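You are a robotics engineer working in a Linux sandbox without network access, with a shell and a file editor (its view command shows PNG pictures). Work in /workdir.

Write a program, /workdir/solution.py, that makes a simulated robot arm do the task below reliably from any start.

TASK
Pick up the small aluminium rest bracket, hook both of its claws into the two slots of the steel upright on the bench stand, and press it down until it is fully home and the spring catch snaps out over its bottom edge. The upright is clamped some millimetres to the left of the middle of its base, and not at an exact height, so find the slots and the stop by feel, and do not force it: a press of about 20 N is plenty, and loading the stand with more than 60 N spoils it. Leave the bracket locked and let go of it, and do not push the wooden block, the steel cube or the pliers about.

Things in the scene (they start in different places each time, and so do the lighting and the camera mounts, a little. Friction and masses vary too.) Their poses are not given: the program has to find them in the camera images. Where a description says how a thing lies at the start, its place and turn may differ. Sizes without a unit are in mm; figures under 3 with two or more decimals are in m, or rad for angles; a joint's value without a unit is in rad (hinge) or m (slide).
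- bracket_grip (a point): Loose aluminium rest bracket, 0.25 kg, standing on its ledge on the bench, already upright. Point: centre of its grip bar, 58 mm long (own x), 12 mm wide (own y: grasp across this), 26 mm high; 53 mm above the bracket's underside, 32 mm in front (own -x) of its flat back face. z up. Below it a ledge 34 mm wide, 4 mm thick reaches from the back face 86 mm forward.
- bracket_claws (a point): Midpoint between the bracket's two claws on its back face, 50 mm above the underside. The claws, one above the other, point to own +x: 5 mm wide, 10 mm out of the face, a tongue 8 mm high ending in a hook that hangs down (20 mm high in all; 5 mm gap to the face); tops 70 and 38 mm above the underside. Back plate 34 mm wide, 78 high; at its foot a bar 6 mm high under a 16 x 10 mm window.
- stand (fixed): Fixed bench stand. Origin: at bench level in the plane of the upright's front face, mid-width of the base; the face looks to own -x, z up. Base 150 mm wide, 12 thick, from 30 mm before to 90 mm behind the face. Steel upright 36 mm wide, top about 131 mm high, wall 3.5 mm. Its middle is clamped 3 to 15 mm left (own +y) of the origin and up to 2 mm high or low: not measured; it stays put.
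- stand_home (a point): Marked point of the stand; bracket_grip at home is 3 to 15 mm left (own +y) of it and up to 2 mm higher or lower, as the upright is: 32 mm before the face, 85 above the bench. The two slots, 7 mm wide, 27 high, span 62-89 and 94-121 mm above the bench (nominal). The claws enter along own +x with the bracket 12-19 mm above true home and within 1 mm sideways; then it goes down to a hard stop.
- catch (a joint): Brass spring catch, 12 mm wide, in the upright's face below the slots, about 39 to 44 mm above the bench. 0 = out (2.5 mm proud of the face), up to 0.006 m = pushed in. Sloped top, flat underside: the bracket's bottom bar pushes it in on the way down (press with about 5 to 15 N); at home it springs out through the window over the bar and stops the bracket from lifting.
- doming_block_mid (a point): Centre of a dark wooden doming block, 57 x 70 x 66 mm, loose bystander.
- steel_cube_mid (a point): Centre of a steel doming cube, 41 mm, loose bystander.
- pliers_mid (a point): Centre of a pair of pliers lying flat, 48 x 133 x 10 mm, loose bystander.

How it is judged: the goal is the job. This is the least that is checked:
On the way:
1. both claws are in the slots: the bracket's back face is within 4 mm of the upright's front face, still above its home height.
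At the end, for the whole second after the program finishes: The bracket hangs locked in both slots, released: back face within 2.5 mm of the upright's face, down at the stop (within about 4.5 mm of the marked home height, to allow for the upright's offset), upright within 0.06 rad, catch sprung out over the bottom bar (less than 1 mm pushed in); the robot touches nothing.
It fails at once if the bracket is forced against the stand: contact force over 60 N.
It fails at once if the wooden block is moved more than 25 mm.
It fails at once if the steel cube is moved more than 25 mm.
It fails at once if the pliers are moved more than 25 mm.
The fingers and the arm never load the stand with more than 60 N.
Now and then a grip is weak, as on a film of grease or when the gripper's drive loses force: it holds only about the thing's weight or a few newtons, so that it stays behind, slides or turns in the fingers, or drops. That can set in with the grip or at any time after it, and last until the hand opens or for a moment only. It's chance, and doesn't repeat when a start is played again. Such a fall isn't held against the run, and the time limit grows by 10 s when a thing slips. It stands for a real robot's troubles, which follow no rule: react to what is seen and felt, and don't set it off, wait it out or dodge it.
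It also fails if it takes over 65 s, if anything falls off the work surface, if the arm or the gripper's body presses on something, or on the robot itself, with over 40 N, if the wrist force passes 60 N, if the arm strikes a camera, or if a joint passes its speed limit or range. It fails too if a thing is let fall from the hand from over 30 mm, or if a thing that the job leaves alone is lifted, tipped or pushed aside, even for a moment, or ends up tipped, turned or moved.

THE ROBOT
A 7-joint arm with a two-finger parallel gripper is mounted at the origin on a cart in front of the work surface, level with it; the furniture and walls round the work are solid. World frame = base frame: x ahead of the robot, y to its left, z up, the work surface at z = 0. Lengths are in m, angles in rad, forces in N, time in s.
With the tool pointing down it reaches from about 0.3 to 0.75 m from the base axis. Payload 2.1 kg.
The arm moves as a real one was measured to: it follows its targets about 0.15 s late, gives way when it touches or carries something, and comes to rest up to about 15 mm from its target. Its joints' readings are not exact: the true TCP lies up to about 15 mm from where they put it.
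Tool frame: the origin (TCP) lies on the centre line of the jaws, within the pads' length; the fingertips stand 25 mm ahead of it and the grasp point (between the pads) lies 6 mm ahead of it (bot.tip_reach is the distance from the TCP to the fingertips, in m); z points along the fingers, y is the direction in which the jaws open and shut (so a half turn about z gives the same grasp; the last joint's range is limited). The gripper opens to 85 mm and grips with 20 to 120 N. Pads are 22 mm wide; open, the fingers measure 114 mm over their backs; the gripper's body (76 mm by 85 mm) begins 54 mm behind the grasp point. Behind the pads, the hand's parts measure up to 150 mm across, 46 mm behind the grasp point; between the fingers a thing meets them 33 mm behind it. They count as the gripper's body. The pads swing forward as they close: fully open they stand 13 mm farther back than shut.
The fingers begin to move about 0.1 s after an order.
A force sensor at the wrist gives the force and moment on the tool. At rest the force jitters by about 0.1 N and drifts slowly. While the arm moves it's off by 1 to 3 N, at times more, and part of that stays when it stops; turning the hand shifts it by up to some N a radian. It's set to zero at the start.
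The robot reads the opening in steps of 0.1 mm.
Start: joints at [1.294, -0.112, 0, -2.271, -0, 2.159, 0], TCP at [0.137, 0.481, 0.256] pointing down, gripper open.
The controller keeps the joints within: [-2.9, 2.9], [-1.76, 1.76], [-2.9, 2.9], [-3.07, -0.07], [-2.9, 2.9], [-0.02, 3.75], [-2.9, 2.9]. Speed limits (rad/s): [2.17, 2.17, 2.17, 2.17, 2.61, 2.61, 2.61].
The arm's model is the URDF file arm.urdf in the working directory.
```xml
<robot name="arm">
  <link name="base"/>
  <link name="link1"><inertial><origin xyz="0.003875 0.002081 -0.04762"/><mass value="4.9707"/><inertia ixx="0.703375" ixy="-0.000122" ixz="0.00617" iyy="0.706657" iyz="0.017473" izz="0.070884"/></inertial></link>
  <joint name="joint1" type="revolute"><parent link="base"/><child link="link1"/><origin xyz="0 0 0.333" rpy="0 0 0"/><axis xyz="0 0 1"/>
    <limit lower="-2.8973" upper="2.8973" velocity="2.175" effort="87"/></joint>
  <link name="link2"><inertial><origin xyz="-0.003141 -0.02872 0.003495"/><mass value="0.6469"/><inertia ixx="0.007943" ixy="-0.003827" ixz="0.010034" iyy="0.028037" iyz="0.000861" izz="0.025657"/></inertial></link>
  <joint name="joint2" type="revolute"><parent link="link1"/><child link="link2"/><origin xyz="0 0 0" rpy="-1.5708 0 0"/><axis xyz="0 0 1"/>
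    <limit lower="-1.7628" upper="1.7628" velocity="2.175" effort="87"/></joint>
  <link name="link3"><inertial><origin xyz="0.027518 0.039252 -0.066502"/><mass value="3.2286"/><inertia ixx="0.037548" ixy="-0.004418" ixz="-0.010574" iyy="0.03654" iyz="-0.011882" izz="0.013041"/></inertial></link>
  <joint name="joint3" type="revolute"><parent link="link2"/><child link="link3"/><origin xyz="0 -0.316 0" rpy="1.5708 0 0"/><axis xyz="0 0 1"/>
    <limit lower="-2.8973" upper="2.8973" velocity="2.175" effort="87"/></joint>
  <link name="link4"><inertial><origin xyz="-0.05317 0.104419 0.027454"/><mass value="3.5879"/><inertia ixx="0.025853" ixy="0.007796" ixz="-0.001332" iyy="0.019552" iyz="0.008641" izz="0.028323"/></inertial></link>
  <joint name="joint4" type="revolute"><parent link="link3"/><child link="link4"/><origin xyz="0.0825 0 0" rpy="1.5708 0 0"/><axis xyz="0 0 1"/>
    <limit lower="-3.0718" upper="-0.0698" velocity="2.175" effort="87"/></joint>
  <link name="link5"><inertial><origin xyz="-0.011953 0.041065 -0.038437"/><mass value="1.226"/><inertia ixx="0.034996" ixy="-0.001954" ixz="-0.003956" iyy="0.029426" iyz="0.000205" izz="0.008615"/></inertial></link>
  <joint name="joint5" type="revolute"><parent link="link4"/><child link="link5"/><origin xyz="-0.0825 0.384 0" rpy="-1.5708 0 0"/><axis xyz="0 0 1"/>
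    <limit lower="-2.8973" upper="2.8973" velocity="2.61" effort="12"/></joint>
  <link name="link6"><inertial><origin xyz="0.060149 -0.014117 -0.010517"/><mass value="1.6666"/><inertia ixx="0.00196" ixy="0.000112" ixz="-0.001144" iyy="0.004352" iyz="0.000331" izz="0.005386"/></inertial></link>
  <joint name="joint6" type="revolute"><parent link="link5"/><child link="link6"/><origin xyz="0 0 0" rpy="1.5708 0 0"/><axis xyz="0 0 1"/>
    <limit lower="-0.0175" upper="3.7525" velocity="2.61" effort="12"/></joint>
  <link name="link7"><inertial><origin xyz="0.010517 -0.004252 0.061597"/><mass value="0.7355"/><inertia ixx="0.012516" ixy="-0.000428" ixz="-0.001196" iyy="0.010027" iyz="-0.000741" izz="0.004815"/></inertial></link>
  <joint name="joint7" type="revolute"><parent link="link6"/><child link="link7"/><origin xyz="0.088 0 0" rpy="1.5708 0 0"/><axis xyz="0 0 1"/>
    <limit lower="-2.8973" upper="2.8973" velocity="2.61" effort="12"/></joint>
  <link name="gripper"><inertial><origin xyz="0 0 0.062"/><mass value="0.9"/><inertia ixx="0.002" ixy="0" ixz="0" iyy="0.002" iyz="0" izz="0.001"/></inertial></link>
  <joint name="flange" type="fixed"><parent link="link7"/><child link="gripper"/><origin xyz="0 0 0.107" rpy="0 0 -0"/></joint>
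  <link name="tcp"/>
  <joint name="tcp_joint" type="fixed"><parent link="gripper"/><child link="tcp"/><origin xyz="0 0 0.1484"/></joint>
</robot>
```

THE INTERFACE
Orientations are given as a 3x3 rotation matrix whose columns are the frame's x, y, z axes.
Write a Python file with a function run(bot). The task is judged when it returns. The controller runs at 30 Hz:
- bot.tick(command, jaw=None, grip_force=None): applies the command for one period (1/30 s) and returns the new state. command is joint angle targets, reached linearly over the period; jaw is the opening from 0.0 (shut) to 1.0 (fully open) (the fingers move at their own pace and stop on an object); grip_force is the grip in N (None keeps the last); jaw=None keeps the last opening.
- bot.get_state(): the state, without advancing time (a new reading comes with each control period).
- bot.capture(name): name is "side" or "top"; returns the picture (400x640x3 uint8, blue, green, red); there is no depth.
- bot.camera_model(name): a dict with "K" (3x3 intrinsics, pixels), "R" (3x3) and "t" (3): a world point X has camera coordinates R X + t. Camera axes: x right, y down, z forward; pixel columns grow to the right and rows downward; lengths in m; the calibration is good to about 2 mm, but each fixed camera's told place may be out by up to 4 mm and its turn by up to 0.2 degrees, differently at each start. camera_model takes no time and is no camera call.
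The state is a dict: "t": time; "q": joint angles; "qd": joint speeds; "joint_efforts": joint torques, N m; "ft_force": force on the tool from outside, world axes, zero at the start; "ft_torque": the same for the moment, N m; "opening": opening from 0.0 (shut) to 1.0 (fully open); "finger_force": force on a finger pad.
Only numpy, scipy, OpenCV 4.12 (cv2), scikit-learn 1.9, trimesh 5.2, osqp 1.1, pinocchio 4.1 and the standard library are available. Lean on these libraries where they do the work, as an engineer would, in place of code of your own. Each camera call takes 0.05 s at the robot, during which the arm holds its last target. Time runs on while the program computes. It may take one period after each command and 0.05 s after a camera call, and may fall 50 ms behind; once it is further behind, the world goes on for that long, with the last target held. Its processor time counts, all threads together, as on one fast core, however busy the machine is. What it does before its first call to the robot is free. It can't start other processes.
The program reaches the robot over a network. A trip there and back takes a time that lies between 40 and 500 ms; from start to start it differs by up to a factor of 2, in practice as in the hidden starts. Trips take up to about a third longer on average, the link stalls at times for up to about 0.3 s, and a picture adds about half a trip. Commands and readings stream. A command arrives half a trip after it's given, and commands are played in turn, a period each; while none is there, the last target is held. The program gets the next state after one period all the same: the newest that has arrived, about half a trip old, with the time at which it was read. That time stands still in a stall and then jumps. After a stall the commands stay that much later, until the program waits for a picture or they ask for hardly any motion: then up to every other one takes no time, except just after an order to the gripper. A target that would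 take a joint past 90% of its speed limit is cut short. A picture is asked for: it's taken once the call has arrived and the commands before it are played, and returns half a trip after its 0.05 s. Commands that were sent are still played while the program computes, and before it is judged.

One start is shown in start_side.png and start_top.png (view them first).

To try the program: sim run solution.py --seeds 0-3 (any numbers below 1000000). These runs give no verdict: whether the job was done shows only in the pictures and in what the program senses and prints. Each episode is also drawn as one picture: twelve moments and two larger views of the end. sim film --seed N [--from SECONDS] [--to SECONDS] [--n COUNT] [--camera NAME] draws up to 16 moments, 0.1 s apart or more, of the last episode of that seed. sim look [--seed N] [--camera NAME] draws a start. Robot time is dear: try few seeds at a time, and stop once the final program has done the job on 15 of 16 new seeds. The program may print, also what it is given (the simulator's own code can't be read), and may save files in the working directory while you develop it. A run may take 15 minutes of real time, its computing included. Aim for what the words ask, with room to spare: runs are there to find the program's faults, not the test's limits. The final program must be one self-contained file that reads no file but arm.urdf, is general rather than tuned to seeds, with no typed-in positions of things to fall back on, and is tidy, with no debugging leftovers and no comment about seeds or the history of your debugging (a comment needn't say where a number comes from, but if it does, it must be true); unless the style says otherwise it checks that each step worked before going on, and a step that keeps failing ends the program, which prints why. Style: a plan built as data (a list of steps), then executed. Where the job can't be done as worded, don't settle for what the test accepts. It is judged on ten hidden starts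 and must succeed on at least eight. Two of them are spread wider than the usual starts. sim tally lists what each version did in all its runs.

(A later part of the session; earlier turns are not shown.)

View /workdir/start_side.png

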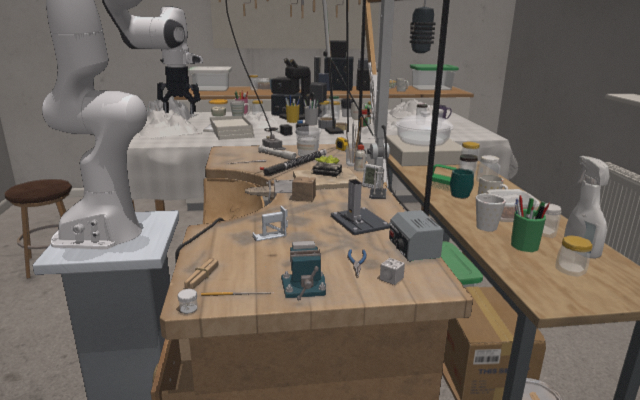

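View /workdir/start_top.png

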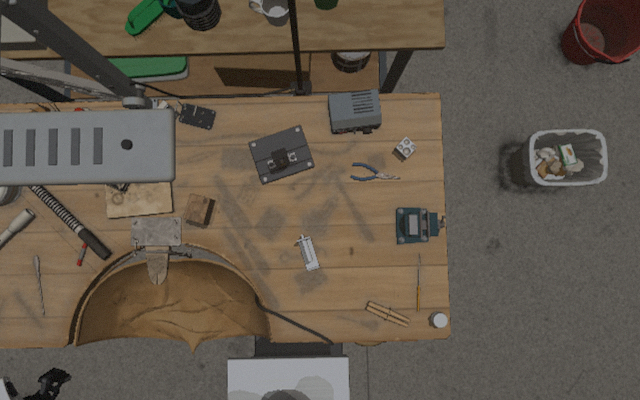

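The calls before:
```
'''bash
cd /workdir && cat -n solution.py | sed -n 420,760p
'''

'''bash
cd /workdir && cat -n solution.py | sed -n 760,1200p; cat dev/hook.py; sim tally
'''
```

```text
   420	        """Kalman update of the reading errors from the tool's position as the cameras see it."""
   421	        H = np.hstack([self.jacobian(self.q, self.tcp)[:3], np.eye(3)])
   422	        gain = self.doubt @ H.T @ np.linalg.inv(H @ self.doubt @ H.T + MM ** 2 * np.eye(3))
   423	        self.errors = self.errors + gain @ (seen - self.tool.translation)
   424	        self.doubt = self.doubt - gain @ H @ self.doubt
   425	
   426	    # readings
   427	
   428	    @property
   429	    def q(self):
   430	        return np.array(self.state["q"])
   431	
   432	    @property
   433	    def tool(self):
   434	        return self.fk(self.q)
   435	
   436	    @property
   437	    def force(self):
   438	        """Force that the tool puts on its surroundings."""
   439	        return self.force_zero - self.state["ft_force"]
   440	
   441	    @property
   442	    def gap(self):
   443	        return self.state["opening"] * STROKE
   444	
   445	    def mean_force(self, periods=6):
   446	        readings = []
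   447	        while len(readings) < periods:
   448	            self.track(self.ref)
   449	            if self.fresh:
   450	                readings.append(self.state["ft_force"])
   451	        return np.mean(readings, axis=0)
   452	
   453	    # one period of control
   454	
   455	    def servo(self, ref, speed, error, wish=0., load=np.zeros(6), **jaws):
   456	        """Command one period: `wish` is joint motion to free from friction, `load` a wrench at the tool."""
   457	        J = self.jacobian(ref, self.flange)
   458	        spring = self.JOINT_SPRING + J.T @ self.FLANGE_SPRING @ J
   459	        damper = self.JOINT_DAMPER + J.T @ self.FLANGE_DAMPER @ J
   460	        error = error * self.fresh
   461	        calm = 1 / (1 + (np.abs(speed).max() / .1) ** 2)
   462	        self.rubbing = np.clip(self.rubbing + (speed + wish + 6 * calm * error) * DT / 4e-4, -1, 1)
   463	        self.trim = np.clip(self.trim + 1.5 * DT * calm * spring @ error, -self.FRICTION, self.FRICTION)
   464	        inertia = pin.crba(self.model, self.data, ref)
   465	        torque = (inertia @ np.clip((speed - self.speed) / DT, -4, 4) + damper @ speed
   466	                  + self.SAG + .85 * self.FRICTION * self.rubbing + self.trim
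   467	                  + self.jacobian(ref, self.tcp).T @ (load + [0, 0, self.payload, 0, 0, 0]))
   468	        self.ref, self.speed = ref, speed
   469	        self.past.append(ref)
   470	        before = self.state["t"]
   471	        self.state = self.bot.tick(np.clip(ref + np.linalg.solve(spring, torque), *self.limits), **jaws)
   472	        self.fresh = self.state["t"] > before
   473	
   474	    def track(self, ref, **jaws):
   475	        self.servo(ref, (ref - self.ref) / DT, self.past[0] - self.q, **jaws)
   476	
   477	    # motions
   478	
   479	    def follow(self, path, seconds, check=lambda: None):
   480	        """Follow path(u), the joint angles for u from 0 to 1; brake if the check fails on the way."""
   481	        before = self.force
   482	        for last, u in itertools.pairwise(ease(np.linspace(0, 1, round(seconds / DT) + 1))):
   483	            self.track(path(u))
   484	            if np.linalg.norm(self.force - before) > 14:
   485	                self.give_way()
   486	                self.settle(seconds=.3)
   487	                raise StepFailed("the hand ran into something")
   488	            try:
   489	                check()
   490	            except StepFailed:
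   491	                for further in (u - last) * np.cumsum(np.linspace(1, 0, 9)):
   492	                    self.track(path(min(u + further, 1)))
   493	                raise
   494	
   495	    def give_way(self):
   496	        """Take the place where the arm is as its reference."""
   497	        self.ref, self.speed = self.q, np.zeros(7)
   498	        self.past.extend([self.ref] * self.DELAY)
   499	
   500	    def swing(self, goal):
   501	        start, end = self.ref, self.ik(goal, self.ref)
   502	        self.follow(lambda u: start + u * (end - start), .5 + 1.3 * np.abs(end - start).max())
   503	
   504	    def duration(self, goal, speed):
   505	        start = self.fk(self.ref)
   506	        turn = np.linalg.norm(pin.log3(goal.rotation @ start.rotation.T))
   507	        return .4 + max(np.linalg.norm(goal.translation - start.translation) / speed, turn / .8)
   508	
   509	    def move(self, goal, speed=.2, check=lambda: None):
   510	        start = self.fk(self.ref)
   511	        self.follow(lambda u: self.ik(blend(start, goal, u), self.ref), self.duration(goal, speed), check)
   512	
   513	    def settle(self, within=1.5 * MM, seconds=1.5):
   514	        for period in range(round(seconds / DT)):
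   515	            self.track(self.ref)
   516	            off = np.linalg.norm(self.tool.translation - self.fk(self.ref).translation)
   517	            if period >= self.DELAY and self.fresh and off < within and np.abs(self.state["qd"]).max() < .015:
   518	                return
   519	
   520	    def jaws(self, gap, force=None):
   521	        """Order the fingers to a gap and wait until they stand still."""
   522	        self.track(self.ref, jaw=gap / STROKE, grip_force=force)
   523	        start, gaps = self.gap, deque(maxlen=4)
   524	        for period in range(60):
   525	            self.track(self.ref)
   526	            if self.fresh:
   527	                gaps.append(self.gap)
   528	            moved = abs(self.gap - start) > MM or period > 25
   529	            if moved and len(gaps) == 4 and np.ptp(gaps) < .25 * MM:
   530	                return
   531	
   532	
   533	class Feeler:
   534	    """Steers a point of the held bracket along the axes of a frame, each by position or by force."""
   535	    STIFFNESS = 1200.                         # N/m between the aim and the point, on a force axis
   536	    GAIN = 2 * MM                             # speed of the aim per newton of force error
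   537	    SPEED = 13 * MM
   538	
   539	    def __init__(self, arm, frame, held, point):
   540	        self.arm, self.frame = arm, frame
   541	        self.tool_to_point = held * pose(point)
   542	        self.aim = self.where
   543	        self.aims = deque([self.aim] * arm.DELAY, maxlen=arm.DELAY)
   544	        self.force = frame.rotation.T @ arm.force
   545	        self.trail = deque(maxlen=8)
   546	        self.roll = self.aim_roll = 0.        # of the bracket, about the frame's x
   547	        self.guided = False                   # the upright, not the arm, sets the bracket's turn
   548	
   549	    @property
   550	    def point(self):
   551	        return self.frame.inverse() * self.arm.tool * self.tool_to_point
   552	
   553	    @property
   554	    def where(self):
   555	        return self.point.translation.copy()
   556	
   557	    def stopped(self, axis):
   558	        return len(self.trail) == self.trail.maxlen and np.ptp(self.trail, axis=0)[axis] < .4 * MM
   559	
   560	    def tick(self, push, velocity):
   561	        """One period: push with the given forces; an axis whose force is None moves at its velocity."""
   562	        arm, R, point = self.arm, self.frame.rotation, self.point
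   563	        push = np.array(push, float)
   564	        soft, push = ~np.isnan(push), np.nan_to_num(push)
   565	        short = push - self.force
   566	        limit = np.where(short * self.force < -4, 2.5, 1) * self.SPEED    # let go faster than press
   567	        velocity = arm.fresh * np.where(soft, np.clip(self.GAIN * short, -limit, limit), velocity)
   568	        self.aim = self.aim + velocity * DT
   569	        behind = self.aims[0] - point.translation
   570	        self.aims.append(self.aim)
   571	        self.roll += np.clip(self.aim_roll - self.roll, -.05 * DT, .05 * DT)
   572	        goal = pose(self.aim - soft * behind, roll=self.roll)
   573	        ref = arm.ik(self.frame * goal * self.tool_to_point.inverse(), arm.ref)
   574	
   575	        lever = arm.tool.rotation @ self.tool_to_point.translation
   576	        load = R @ (soft * behind * self.STIFFNESS)
   577	        askew = R @ pin.log3(goal.rotation @ point.rotation.T) * (not self.guided)
   578	        error = arm.joint_motion(ref, np.r_[R @ (~soft * behind) - np.cross(askew, lever), askew])
   579	        wish = soft * np.clip(push - .5 * self.force, -3, 3) * MM
   580	        speed, wish = (arm.joint_motion(ref, np.r_[R @ v, 0, 0, 0]) for v in (velocity, wish))
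   581	        arm.servo(ref, speed, error, wish, np.r_[load, np.cross(lever, load)])
   582	        if arm.fresh:
   583	            self.force += .6 * (R.T @ arm.force - self.force)
   584	            self.trail.append(self.where)
   585	
   586	    def until(self, done, seconds, push, velocity=0.):
   587	        """Go on until done() or for so many seconds of readings; tells whether it is done."""
   588	        self.trail.clear()
   589	        while seconds > 0:
   590	            self.tick(push, velocity)
   591	            seconds -= DT * self.arm.fresh
   592	            if done():
   593	                return True
   594	        return False
   595	
   596	    def glide(self, to, speed, push, done=lambda: False):
   597	        """Move the position axes in a straight line to a point; tells whether done() stopped it."""
   598	        way = (to - self.aim) * [force is None for force in push]
   599	        seconds = DT * np.ceil(np.linalg.norm(way) / speed / DT + 1e-6)
   600	        return self.until(done, seconds - DT / 2, push, way / seconds)
   601	
   602	    def pause(self, push):
   603	        """Come to rest, as before a picture, during which the last command stays in force."""
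   604	        self.until(lambda: False, .15, push)
   605	        self.tick(np.where(np.isnan(np.array(push, float)), np.nan, self.force), 0.)
   606	
   607	
   608	# --------------------------------------------------------------------- job
   609	
   610	DOWN = pose(roll=np.pi)
   611	GRASP = pose([-32 * MM, 0, 63 * MM]) * DOWN   # the tool in the bracket's frame
   612	CLAWS = np.array([2, 0, 45]) * MM             # the point of the bracket that is steered by feel
   613	LOW, HOME, ENTRY = np.array([20, 33, 49]) * MM     # its underside: carried, locked, entering
   614	WEIGHT = 2.45                                 # N
   615	GRIP = 100                                    # N
   616	OPEN = 44 * MM
   617	CLEAR = .175                                  # tool height at which the fingers pass over the upright
   618	UPRIGHT_SHIFT = 2.5 * MM                      # measured: the upright hand is this far left of the tilted one
   619	FREE = (None, None, None)
   620	
   621	# The search on the upright's face: corners of its path, as left and up of the
   622	# best guess (mm), each with the roll (degrees) at which the claws slide there.
   623	SEARCH = [(-6, 0, 0), (7, 0, 0), (7, 3, 0), (-8, 3, 0), (-8, -3, 0), (9, -3, 0),
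   624	          (9, 0, 1.4), (-9, 0, 1.4), (9, 0, -1.4)]
   625	
   626	
   627	def tilt(T):
   628	    return np.arccos(np.clip(T.rotation[2, 2], -1, 1))
   629	
   630	
   631	def standing(T, height=None):
   632	    """The bracket at T turned upright about its grip bar, which may be set to a height."""
   633	    x, y, z = T.act(BAR)
   634	    return pose([x, y, z if height is None else height], yaw_of(T)) * pose(-BAR)
   635	
   636	
   637	class Job:
   638	    """The steps of the plan and what they have learnt about the scene."""
   639	
   640	    def __init__(self, bot):
   641	        self.bot, self.arm = bot, Arm(bot)
   642	        self.top, self.side = (Camera(bot.camera_model(name)) for name in ("top", "side"))
   643	        self.stand = self.bracket = None      # poses in the world
   644	        self.block = None                     # points of the wooden block, in the stand's frame
   645	        self.slots_y = None                   # first guess of the slots, left of the stand's origin
   646	        self.stand_off = None                 # from the back face to the upright, before the search
   647	        self.search = None                    # SEARCH as points and rolls
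   648	        self.held = GRASP.inverse()           # the bracket in the tool's frame
   649	        self.grip_gap = None
   650	        self.feel = None
   651	        self.face = None                      # the bracket's x with the claws on the upright's face
   652	        self.entry = ENTRY                    # its z when they went in
   653	
   654	    # seeing and checking
   655	
   656	    def picture(self, name):
   657	        image = self.bot.capture(name)
   658	        self.arm.state = self.bot.get_state()
   659	        return np.float32(image)
   660	
   661	    def pictures(self):
   662	        return [(self.top, self.picture("top")), (self.side, self.picture("side"))]
   663	
   664	    def sight_bracket(self, expected):
   665	        """The bracket as the side camera sees it, slid or pitched from where it is expected; or None."""
   666	        image = self.picture("side")
   667	        hand = hand_parts(self.arm.state["opening"]), self.arm.tool
   668	        view = View(self.side, image, expected.act(MIDDLE), 40, BRACKET_GREYS, [hand])
   669	        guesses = [expected * pose(BAR, pitch=a) * pose(-BAR) for a in np.radians(np.arange(-45, 46, 5))]
   670	        seen = fit([view], BRACKET, guesses, grid(.03, 0, .04) @ expected.rotation.T, (0, 2, 4), MIDDLE)
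   671	        return seen if view.match(BRACKET, seen) > .65 else None
   672	
   673	    def require_seen(self, expected, within, turn, why):
   674	        """Fail unless the bracket is seen about as expected; returns the shift in its own frame."""
   675	        seen = self.sight_bracket(expected)
   676	        if seen is not None:
   677	            change = expected.inverse() * seen
   678	            shift = change.act(MIDDLE) - MIDDLE
   679	            if (np.abs(shift) < np.array(within) * MM).all() and tilt(change) < turn:
   680	                return shift
   681	        raise StepFailed(why)
   682	
   683	    def watch_grip(self):
   684	        if self.arm.state["finger_force"] < .7 * GRIP or abs(self.arm.gap - self.grip_gap) > .8 * MM:
   685	            raise StepFailed("the grip gave way")
   686	
   687	    @property
   688	    def holding(self):
   689	        return self.arm.payload > 0 and self.arm.gap > 5 * MM
   690	
   691	    @property
   692	    def foot(self):
   693	        """Where the held bracket's origin is, in the stand's frame."""
   694	        return (self.stand.inverse() * self.arm.tool * self.held).act(CLAWS) - CLAWS
   695	
   696	    # small actions
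   697	
   698	    def close_fingers(self):
   699	        self.arm.jaws(0, GRIP)
   700	        self.grip_gap, self.held = self.arm.gap, GRASP.inverse()
   701	        if abs(self.grip_gap - 11.5 * MM) > 2.5 * MM:
   702	            raise StepFailed("the fingers did not close on the grip bar")
   703	        self.arm.payload = WEIGHT
   704	
   705	    def open_fingers(self):
   706	        self.arm.payload = 0
   707	        if self.arm.gap < OPEN - MM:
   708	            self.arm.jaws(OPEN)
   709	        if self.arm.gap < OPEN - 5 * MM:
   710	            raise StepFailed("the fingers did not open")
   711	
   712	    def hand_over(self):
   713	        """Let the upright take the bracket's weight, then open the fingers."""
   714	        if self.holding:
   715	            rest = (0, 0, -WEIGHT)
   716	            self.feel.until(lambda: np.abs(self.feel.force - rest).max() < 2, 2, rest)
   717	            self.arm.give_way()
   718	        self.open_fingers()
   719	
   720	    # the steps
   721	
   722	    def survey(self):
   723	        pictures = (_, top), (_, side) = self.pictures()
   724	        bench = BenchMap(self.top, top)
   725	        self.stand = locate_stand(self.top, top, bench)
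   726	        self.slots_y = locate_catch(self.top, top, self.stand)
   727	        align_side_camera(self.side, side, self.stand)
   728	        self.bracket = locate_standing_bracket(pictures, bench)
   729	        for camera, image in pictures:
   730	            paint_out(camera, image, [self.bracket], 2)
   731	        self.block = locate_block(self.top, self.side, self.stand)
   732	
   733	    def plan_search(self):
   734	        """Fit the search into the room that the wooden block leaves for the ledge."""
   735	        def room(left):
   736	            in_line = np.abs(self.block[:, 1] - self.slots_y - left * MM) < 18 * MM
   737	            return np.min(-self.block[in_line, 0], initial=1) - 86 * MM
   738	
   739	        if room(-3) < 7 * MM:
   740	            raise StepFailed("the wooden block stands where the ledge must go, and may not be pushed")
   741	        leftmost = max([2] + [left for left in range(10) if room(left) > 11 * MM])
   742	        self.stand_off = np.clip(room(SEARCH[0][0]) - 2 * MM, 14 * MM, 19 * MM)
   743	        self.search = [(CLAWS + [0, self.slots_y + min(left, leftmost) * MM, ENTRY + up * MM], np.radians(roll))
   744	                       for left, up, roll in SEARCH]
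   745	
   746	    def sight_hand(self):
   747	        """Show the tilted fingers to both cameras and learn how far the joint readings are out."""
   748	        arm = self.arm
   749	        x, y, _ = self.bracket.act(BAR) + self.stand.act(BAR)
   750	        arm.track(arm.ref, jaw=OPEN / STROKE)
   751	        arm.swing(pose(yaw=np.arctan2(y, x)) * pose([.48, 0, .19], pitch=-.55) * DOWN)
   752	        arm.settle(4 * MM)
   753	        pictures = self.pictures()
   754	        tool, parts = arm.tool, hand_parts(arm.state["opening"])
   755	        views = [View(camera, image, tool.act(np.array([0, 0, -.05])), 45, HAND_GREYS, [(WRIST, tool)])
   756	                 for camera, image in pictures]
   757	        seen = fit(views, parts, [tool], grid(.027, .027, .027, step=3 * MM), (0, 1, 2))
   758	        if min(view.match(parts, seen) for view in views) < .5:
   759	            raise StepFailed("the hand does not show where it should")
   760	        arm.correct(seen.act(np.array([0, -UPRIGHT_SHIFT, 0])))
```

```text
   760	        arm.correct(seen.act(np.array([0, -UPRIGHT_SHIFT, 0])))
   761	
   762	    def grasp(self):
   763	        arm, goal = self.arm, self.bracket * GRASP
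   764	        arm.swing(pose(self.bracket.rotation[:, 2] * (CLEAR - goal.translation[2])) * goal)
   765	        arm.move(goal, .11)
   766	        arm.settle()
   767	        arm.force_zero = arm.mean_force()
   768	        self.close_fingers()
   769	
   770	    def lift(self):
   771	        arm = self.arm
   772	        arm.move(arm.fk(arm.ref) * pose([0, 0, -LOW]), .05, self.watch_grip)
   773	        arm.settle(3 * MM)
   774	        weight = (arm.force_zero - arm.mean_force())[2]
   775	        if weight < .45 * WEIGHT:
   776	            raise StepFailed("the bracket stayed on the bench")
   777	
   778	    def carry(self):
   779	        """Bring the claws before the upright from its side, keeping low until the base is near."""
   780	        arm = self.arm
   781	        start = self.stand.inverse() * arm.fk(arm.ref) * self.held
   782	        end = pose(self.search[0][0] - CLAWS - [self.stand_off, 0, 0])
   783	
   784	        def path(u):
   785	            T = blend(start, end, 1 - (1 - u) ** 2)
   786	            x, y = T.translation[0], blend(start, end, u).translation[1]
   787	            from_base = np.hypot(max(-.03 - x, 0), max(abs(y) - .09, 0))
   788	            rise = min(ease(2 * u), ease(1 - from_base / .08))
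   789	            T.translation = np.array([x, y, blend(start, end, rise).translation[2]])
   790	            return arm.ik(self.stand * T * self.held.inverse(), arm.ref)
   791	
   792	        arm.follow(path, .7 + arm.duration(self.stand * end * self.held.inverse(), .13), self.watch_grip)
   793	        arm.settle()
   794	        shift = self.require_seen(arm.tool * self.held, (9, 9, 7), .055, "the bracket has slipped in the fingers")
   795	        self.held = self.held * pose(shift)
   796	
   797	    def touch_face(self):
   798	        self.arm.force_zero = self.arm.mean_force()
   799	        feel = self.feel = Feeler(self.arm, self.stand, self.held, CLAWS)
   800	        feel.glide(self.search[0][0] - [14 * MM, 0, 0], 15 * MM, FREE, self.watch_grip)
   801	
   802	        def touched():
   803	            self.watch_grip()
   804	            return feel.force[0] > 3 or self.foot[0] > 6 * MM
   805	
   806	        if not feel.until(touched, 4, (6, None, None)) or self.foot[0] > 6 * MM:
   807	            raise StepFailed("the claws did not meet the upright")
   808	        already_in = self.foot[0] > -4.5 * MM
   809	        self.face = self.foot[0] - 10 * MM * already_in
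   810	
   811	    def find_slots(self):
   812	        """Slide the claws to and fro on the face, at several heights, until they drop in."""
   813	        def dropped():
   814	            self.watch_grip()
   815	            return self.foot[0] > self.face + 2 * MM
   816	
   817	        for point, self.feel.aim_roll in self.search[1:]:
   818	            if self.feel.glide(point, 7 * MM, (6, None, None), dropped):
   819	                return
   820	        raise StepFailed("the claws found no slots")
   821	
   822	    def enter(self):
   823	        """Push the claws in, rocking the bracket a little if they bind, until it lies on the face."""
   824	        feel = self.feel
   825	
   826	        def seated():
   827	            self.watch_grip()
   828	            return self.foot[0] > self.face + 8.5 * MM and feel.force[0] > 6
   829	
   830	        for rock, seconds in ((0, 2), (1.3, 1), (-2.6, 1.5)):
   831	            feel.aim_roll += np.radians(rock)
   832	            if feel.until(seated, seconds, (9, 0, None)):
   833	                break
   834	        else:
   835	            raise StepFailed("the claws stuck part way in")
   836	        _, y, self.entry = self.foot
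   837	        feel.pause((6, 0, None))
   838	        self.require_seen(self.stand * pose([0, y, self.entry]), (4.5, 9, 6), .06, "the back face is not on the upright")
   839	
   840	    def press(self):
   841	        feel = self.feel
   842	        feel.guided = True
   843	
   844	        def at_stop():
   845	            self.watch_grip()
   846	            if self.foot[2] < HOME - 9 * MM:
   847	                raise StepFailed("the fingers slid down the grip bar")
   848	            return feel.force[2] < -17 and feel.stopped(2)
   849	
   850	        if not feel.until(at_stop, 6, (5, 0, -19)):
   851	            raise StepFailed("the press did not come to a stop")
   852	
   853	    def check_depth(self):
   854	        if self.foot[2] > HOME + 6.5 * MM:
   855	            raise StepFailed("the bracket stopped short of home")
   856	
   857	    def test_lock(self):
   858	        """Pull upward, which only the sprung catch resists, then set the bracket back on the stop."""
   859	        feel, stop = self.feel, self.foot[2]
   860	
   861	        def pulled():
   862	            self.watch_grip()
   863	            return feel.force[2] > 5.5 or self.foot[2] > stop + 5.5 * MM
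   864	
   865	        feel.until(pulled, 4, (0, 0, 8))
   866	        if feel.force[2] <= 5.5:
   867	            raise StepFailed("the catch does not hold the bracket")
   868	        feel.until(lambda: feel.force[2] < -6 or self.foot[2] < stop - 2 * MM, 3, (2, 0, -9))
   869	
   870	    def let_go(self):
   871	        arm, home = self.arm, self.stand * pose([0, self.foot[1], HOME])
   872	        self.hand_over()
   873	        arm.move(arm.fk(arm.ref) * pose([-.012, 0, -.07]), .12)
   874	        arm.settle(5 * MM)
   875	        self.require_seen(home, (6, 9, 6.5), .08, "the bracket does not hang at home")
   876	
   877	    # the steps that make good a failure
   878	
   879	    def check_hooked(self):
   880	        """See that the claws are right through the wall, so that the bracket can hang by them."""
   881	        if self.holding:
   882	            self.feel.pause((3, 0, None))
   883	        expected = self.stand * pose([0, self.foot[1], (HOME + ENTRY) / 2])
   884	        shift = self.require_seen(expected, (4, 9, 14), .07, "the bracket is not on the upright")
   885	        self.bracket = expected * pose([0, 0, shift[2]])
   886	
   887	    def regrip(self):
   888	        """Lower the bracket onto its hooks and take a fresh grip on it there."""
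   889	        arm, feel = self.arm, self.feel
   890	        if self.holding and self.stand.actInv(self.bracket).translation[2] > HOME + 6 * MM:
   891	            floor = self.foot[2] - 12 * MM
   892	            feel.until(lambda: feel.force[2] < -5 or self.foot[2] < floor, 2, (3, 0, -8))
   893	        self.hand_over()
   894	        arm.settle(3 * MM, .3)
   895	        self.check_hooked()
   896	        arm.move(self.bracket * GRASP, .08)
   897	        arm.settle()
   898	        arm.force_zero = arm.mean_force() - [0, 0, WEIGHT]
   899	        self.close_fingers()
   900	        self.feel = Feeler(arm, self.stand, self.held, CLAWS)
   901	
   902	    def back_out(self):
   903	        """Draw the claws off the face, or up and out of the slots."""
   904	        if not self.holding:
   905	            return
   906	        feel = self.feel
   907	        if feel.guided:
   908	            feel.until(lambda: self.foot[2] > self.entry - MM, 3, (1, 0, 8))
   909	            feel.until(lambda: abs(feel.force[2]) < 1.5, 1, (0, 0, 0))
   910	        if not feel.until(lambda: self.foot[0] < -13 * MM or not self.holding, 3, (-8, 0, None)):
   911	            raise StepFailed("the claws do not come out")
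   912	        self.arm.give_way()
   913	
   914	    def put_down(self):
   915	        """Stand whatever is still in the fingers on the bench, clear of the base, and open them."""
   916	        arm = self.arm
   917	        arm.settle(4 * MM, .4)
   918	        x, y, _ = self.foot
   919	        if self.holding and x > -.047 and abs(y) < .11:
   920	            away = self.stand.rotation @ [-.05 - x, min(-.045 - y, 0), 0]
   921	            arm.move(pose(away) * arm.fk(arm.ref), .07)
   922	            arm.settle(4 * MM, .4)
   923	        if self.holding:
   924	            seen = self.sight_bracket(arm.tool * self.held)
   925	            if seen is not None and tilt(seen) > .1:
   926	                arm.move(standing(seen) * seen.inverse() * arm.tool)
   927	                arm.settle(4 * MM, .4)
   928	            feel = Feeler(arm, arm.fk(arm.ref) * self.held, self.held, BAR)
   929	            hanging, down = feel.force[2], feel.frame.rotation.T @ [0, 0, -.03]
   930	            feel.until(lambda: feel.force[2] < hanging - 5 or arm.tool.translation[2] < .055, 3, FREE, down)
   931	            arm.give_way()
   932	        self.open_fingers()
   933	
   934	    def stand_back(self):
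   935	        """Draw the open hand up and out of the cameras' way."""
   936	        arm = self.arm
   937	        self.open_fingers()
   938	        tool = arm.fk(arm.ref)
   939	        self.bracket = tool * GRASP.inverse()
   940	        arm.move(pose([0, 0, max(CLEAR - tool.translation[2], 0)]) * tool)
   941	        arm.swing(pose(yaw=.85) * pose([.35, 0, .22], yaw=-.6) * DOWN)
   942	        arm.settle(8 * MM)
   943	
   944	    def look_again(self):
   945	        seen = locate_loose_bracket(self.pictures(), self.bracket.act(BAR))
   946	        if tilt(seen) > .5:
   947	            raise StepFailed("the bracket has fallen over")
   948	        on_bench = tilt(seen) < .1 and seen.act(BAR)[2] < BAR[2] + 4 * MM
   949	        self.bracket = standing(seen, BAR[2]) if on_bench else seen
   950	
   951	
   952	# -------------------------------------------------------------------- plan
   953	
   954	Step = namedtuple("Step", "name action then if_failed")
   955	
   956	PLAN = [
   957	    Step("survey",       Job.survey,       "plan search", "survey"),
   958	    Step("plan search",  Job.plan_search,  "sight hand",  None),
   959	    Step("sight hand",   Job.sight_hand,   "grasp",       "sight hand"),
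   960	    Step("grasp",        Job.grasp,        "lift",        "stand back"),
   961	    Step("lift",         Job.lift,         "carry",       "put down"),
   962	    Step("carry",        Job.carry,        "touch face",  "put down"),
   963	    Step("touch face",   Job.touch_face,   "find slots",  "check hooked"),
   964	    Step("find slots",   Job.find_slots,   "enter",       "check hooked"),
   965	    Step("enter",        Job.enter,        "press",       "check hooked"),
   966	    Step("press",        Job.press,        "check depth", "check hooked"),
   967	    Step("check depth",  Job.check_depth,  "test lock",   "back out"),
   968	    Step("test lock",    Job.test_lock,    "let go",      "check hooked"),
   969	    Step("let go",       Job.let_go,       None,          "check hooked"),
   970	    # reached only after a failure
   971	    Step("check hooked", Job.check_hooked, "regrip",      "back out"),
   972	    Step("regrip",       Job.regrip,       "press",       "check hooked"),
   973	    Step("back out",     Job.back_out,     "put down",    "check hooked"),
   974	    Step("put down",     Job.put_down,     "stand back",  "put down"),
   975	    Step("stand back",   Job.stand_back,   "look again",  "stand back"),
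   976	    Step("look again",   Job.look_again,   "grasp",       "look again"),
   977	]
   978	TRIES = 4
   979	
   980	
   981	def run(bot):
   982	    job, steps, failures = Job(bot), {step.name: step for step in PLAN}, Counter()
   983	    step = PLAN[0]
   984	    while step:
   985	        try:
   986	            step.action(job)
   987	            step = steps.get(step.then)
   988	        except StepFailed as why:
   989	            failures[step.name] += 1
   990	            if step.if_failed is None or failures[step.name] == TRIES:
   991	                print(f"Stopping: '{step.name}' failed {failures[step.name]} time(s): {why}.")
   992	                return
   993	            print(f"'{step.name}' failed: {why}. Going on with '{step.if_failed}'.")
   994	            step = steps[step.if_failed]
   995	    print("The bracket is locked on the upright and released.")


# ---- development wrapper: logs every period and picture
import pickle as _pk, os as _os
np.set_printoptions(precision=2, suppress=True, linewidth=200)
_run = run
FAULT = None
GREASE = None
_L = {'ticks': [], 'pics': [], 'tag': '', 'job': None}
class _Bot:
    def __init__(s, b): s.b = b
    def __getattr__(s, n): return getattr(s.b, n)
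    def get(s, st):
        if _L.get('spoof') and st['opening'] > .1: st = dict(st, true=(st['finger_force'], st['opening'] * 85), finger_force=99., opening=10.5 / 85)
        return st
    def get_state(s): return s.get(s.b.get_state())
    def tick(s, c, **k):
        if FAULT and _L['tag'] == FAULT[0] or 0 < _L.get('n', 0) - (FAULT[1] if FAULT else 0) <= 30:
            _L['n'] = _L.get('n', 0) + 1
            if _L['n'] == FAULT[1] + 1: k = dict(jaw=FAULT[3] / 85); print('   FAULT')
            if _L['n'] == FAULT[1] + FAULT[2] and not k and _L['job'].arm.payload: k = dict(jaw=0.)
        if GREASE and _L['tag'] == GREASE[0]:
            _L['g'] = _L.get('g', 0) + 1
            if _L['g'] == GREASE[1]: k = dict(jaw=GREASE[2] / 85); _L['spoof'] = True; print('   GREASE')
        if k.get('jaw', 0) > .4: _L['spoof'] = False
        st = s.get(s.b.tick(c, **k)); j = _L['job']; a = j.arm
        _L['ticks'].append(dict(st, tag=_L['tag'], cmd=np.array(c), ref=a.past[0], now=a.ref, trim=a.trim.copy(), rub=a.rubbing.copy(), err=a.errors, zero=a.force_zero,
            held=j.held.homogeneous, stand=None if j.stand is None else j.stand.homogeneous))
        return st
    def capture(s, n):
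        im = s.b.capture(n); _L['pics'].append((n, im, len(_L['ticks']), _L['tag'])); return im
def _wrap(step):
    def f(job, *a):
        _L['job'] = job; _L['tag'] = step.name
        print('-- %.1f %s' % (job.bot.get_state()['t'], step.name))
        return step.action(job, *a)
    return step._replace(action=f)
PLAN = [_wrap(s) for s in PLAN]
def run(bot):
    try: _run(_Bot(bot))
    finally:
        j = _L.pop('job'); _L['cam'] = {n: bot.camera_model(n) for n in ('top', 'side')}
        name = 'data/log_%05d.pkl' % int(abs(_L['cam']['top']['t'][0] * 1e7) % 1e5)
        _pk.dump(_L, open(name, 'wb')); print(name)
versions 1-2: 24 runs
version 3, dev/dyn.py: 1 runs, on seeds 0; peak wrist force 24 N, highest fall 0 mm, largest shift of a thing to be left alone 0 mm
version 4, dev/try.py: 2 runs, on seeds 0-1; peak wrist force 29 N, highest fall 0 mm, largest shift of a thing to be left alone 0 mm
version 5, dev/try.py: 4 runs, on seeds 0-3; peak wrist force 16 N, highest fall 0 mm, largest shift of a thing to be left alone 0 mm
version 6, dev/try.py: 8 runs, on seeds 4-11; peak wrist force 17 N, highest fall 0 mm, largest shift of a thing to be left alone 0 mm
version 7, dev/f4.py: 1 runs, on seeds 15; peak wrist force 17 N, highest fall 1 mm, largest shift of a thing to be left alone 0 mm
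version 8, dev/f1.py: 1 runs, on seeds 12; peak wrist force 17 N, highest fall 6 mm, largest shift of a thing to be left alone 0 mm
version 9, dev/f3.py: 1 runs, on seeds 14; peak wrist force 16 N, highest fall 1 mm, largest shift of a thing to be left alone 0 mm
version 10, dev/f2.py: 1 runs, on seeds 13; peak wrist force 15 N, highest fall 14 mm, largest shift of a thing to be left alone 0 mm
version 11, dev/try.py: 12 runs, on seeds 16-27; peak wrist force 17 N, highest fall 0 mm, largest shift of a thing to be left alone 0 mm
version 12, dev/g2.py: 1 runs, on seeds 126; peak wrist force 15 N, highest fall 0 mm, largest shift of a thing to be left alone 0 mm
version 13, dev/try.py: 6 runs, on seeds 116,118,137,141,156,179; peak wrist force 16 N, highest fall 0 mm, largest shift of a thing to be left alone 2 mm
version 14, dev/g1.py: 1 runs, on seeds 106; peak wrist force 17 N, highest fall 0 mm, largest shift of a thing to be left alone 0 mm
The program as it stands hasn't run.
```

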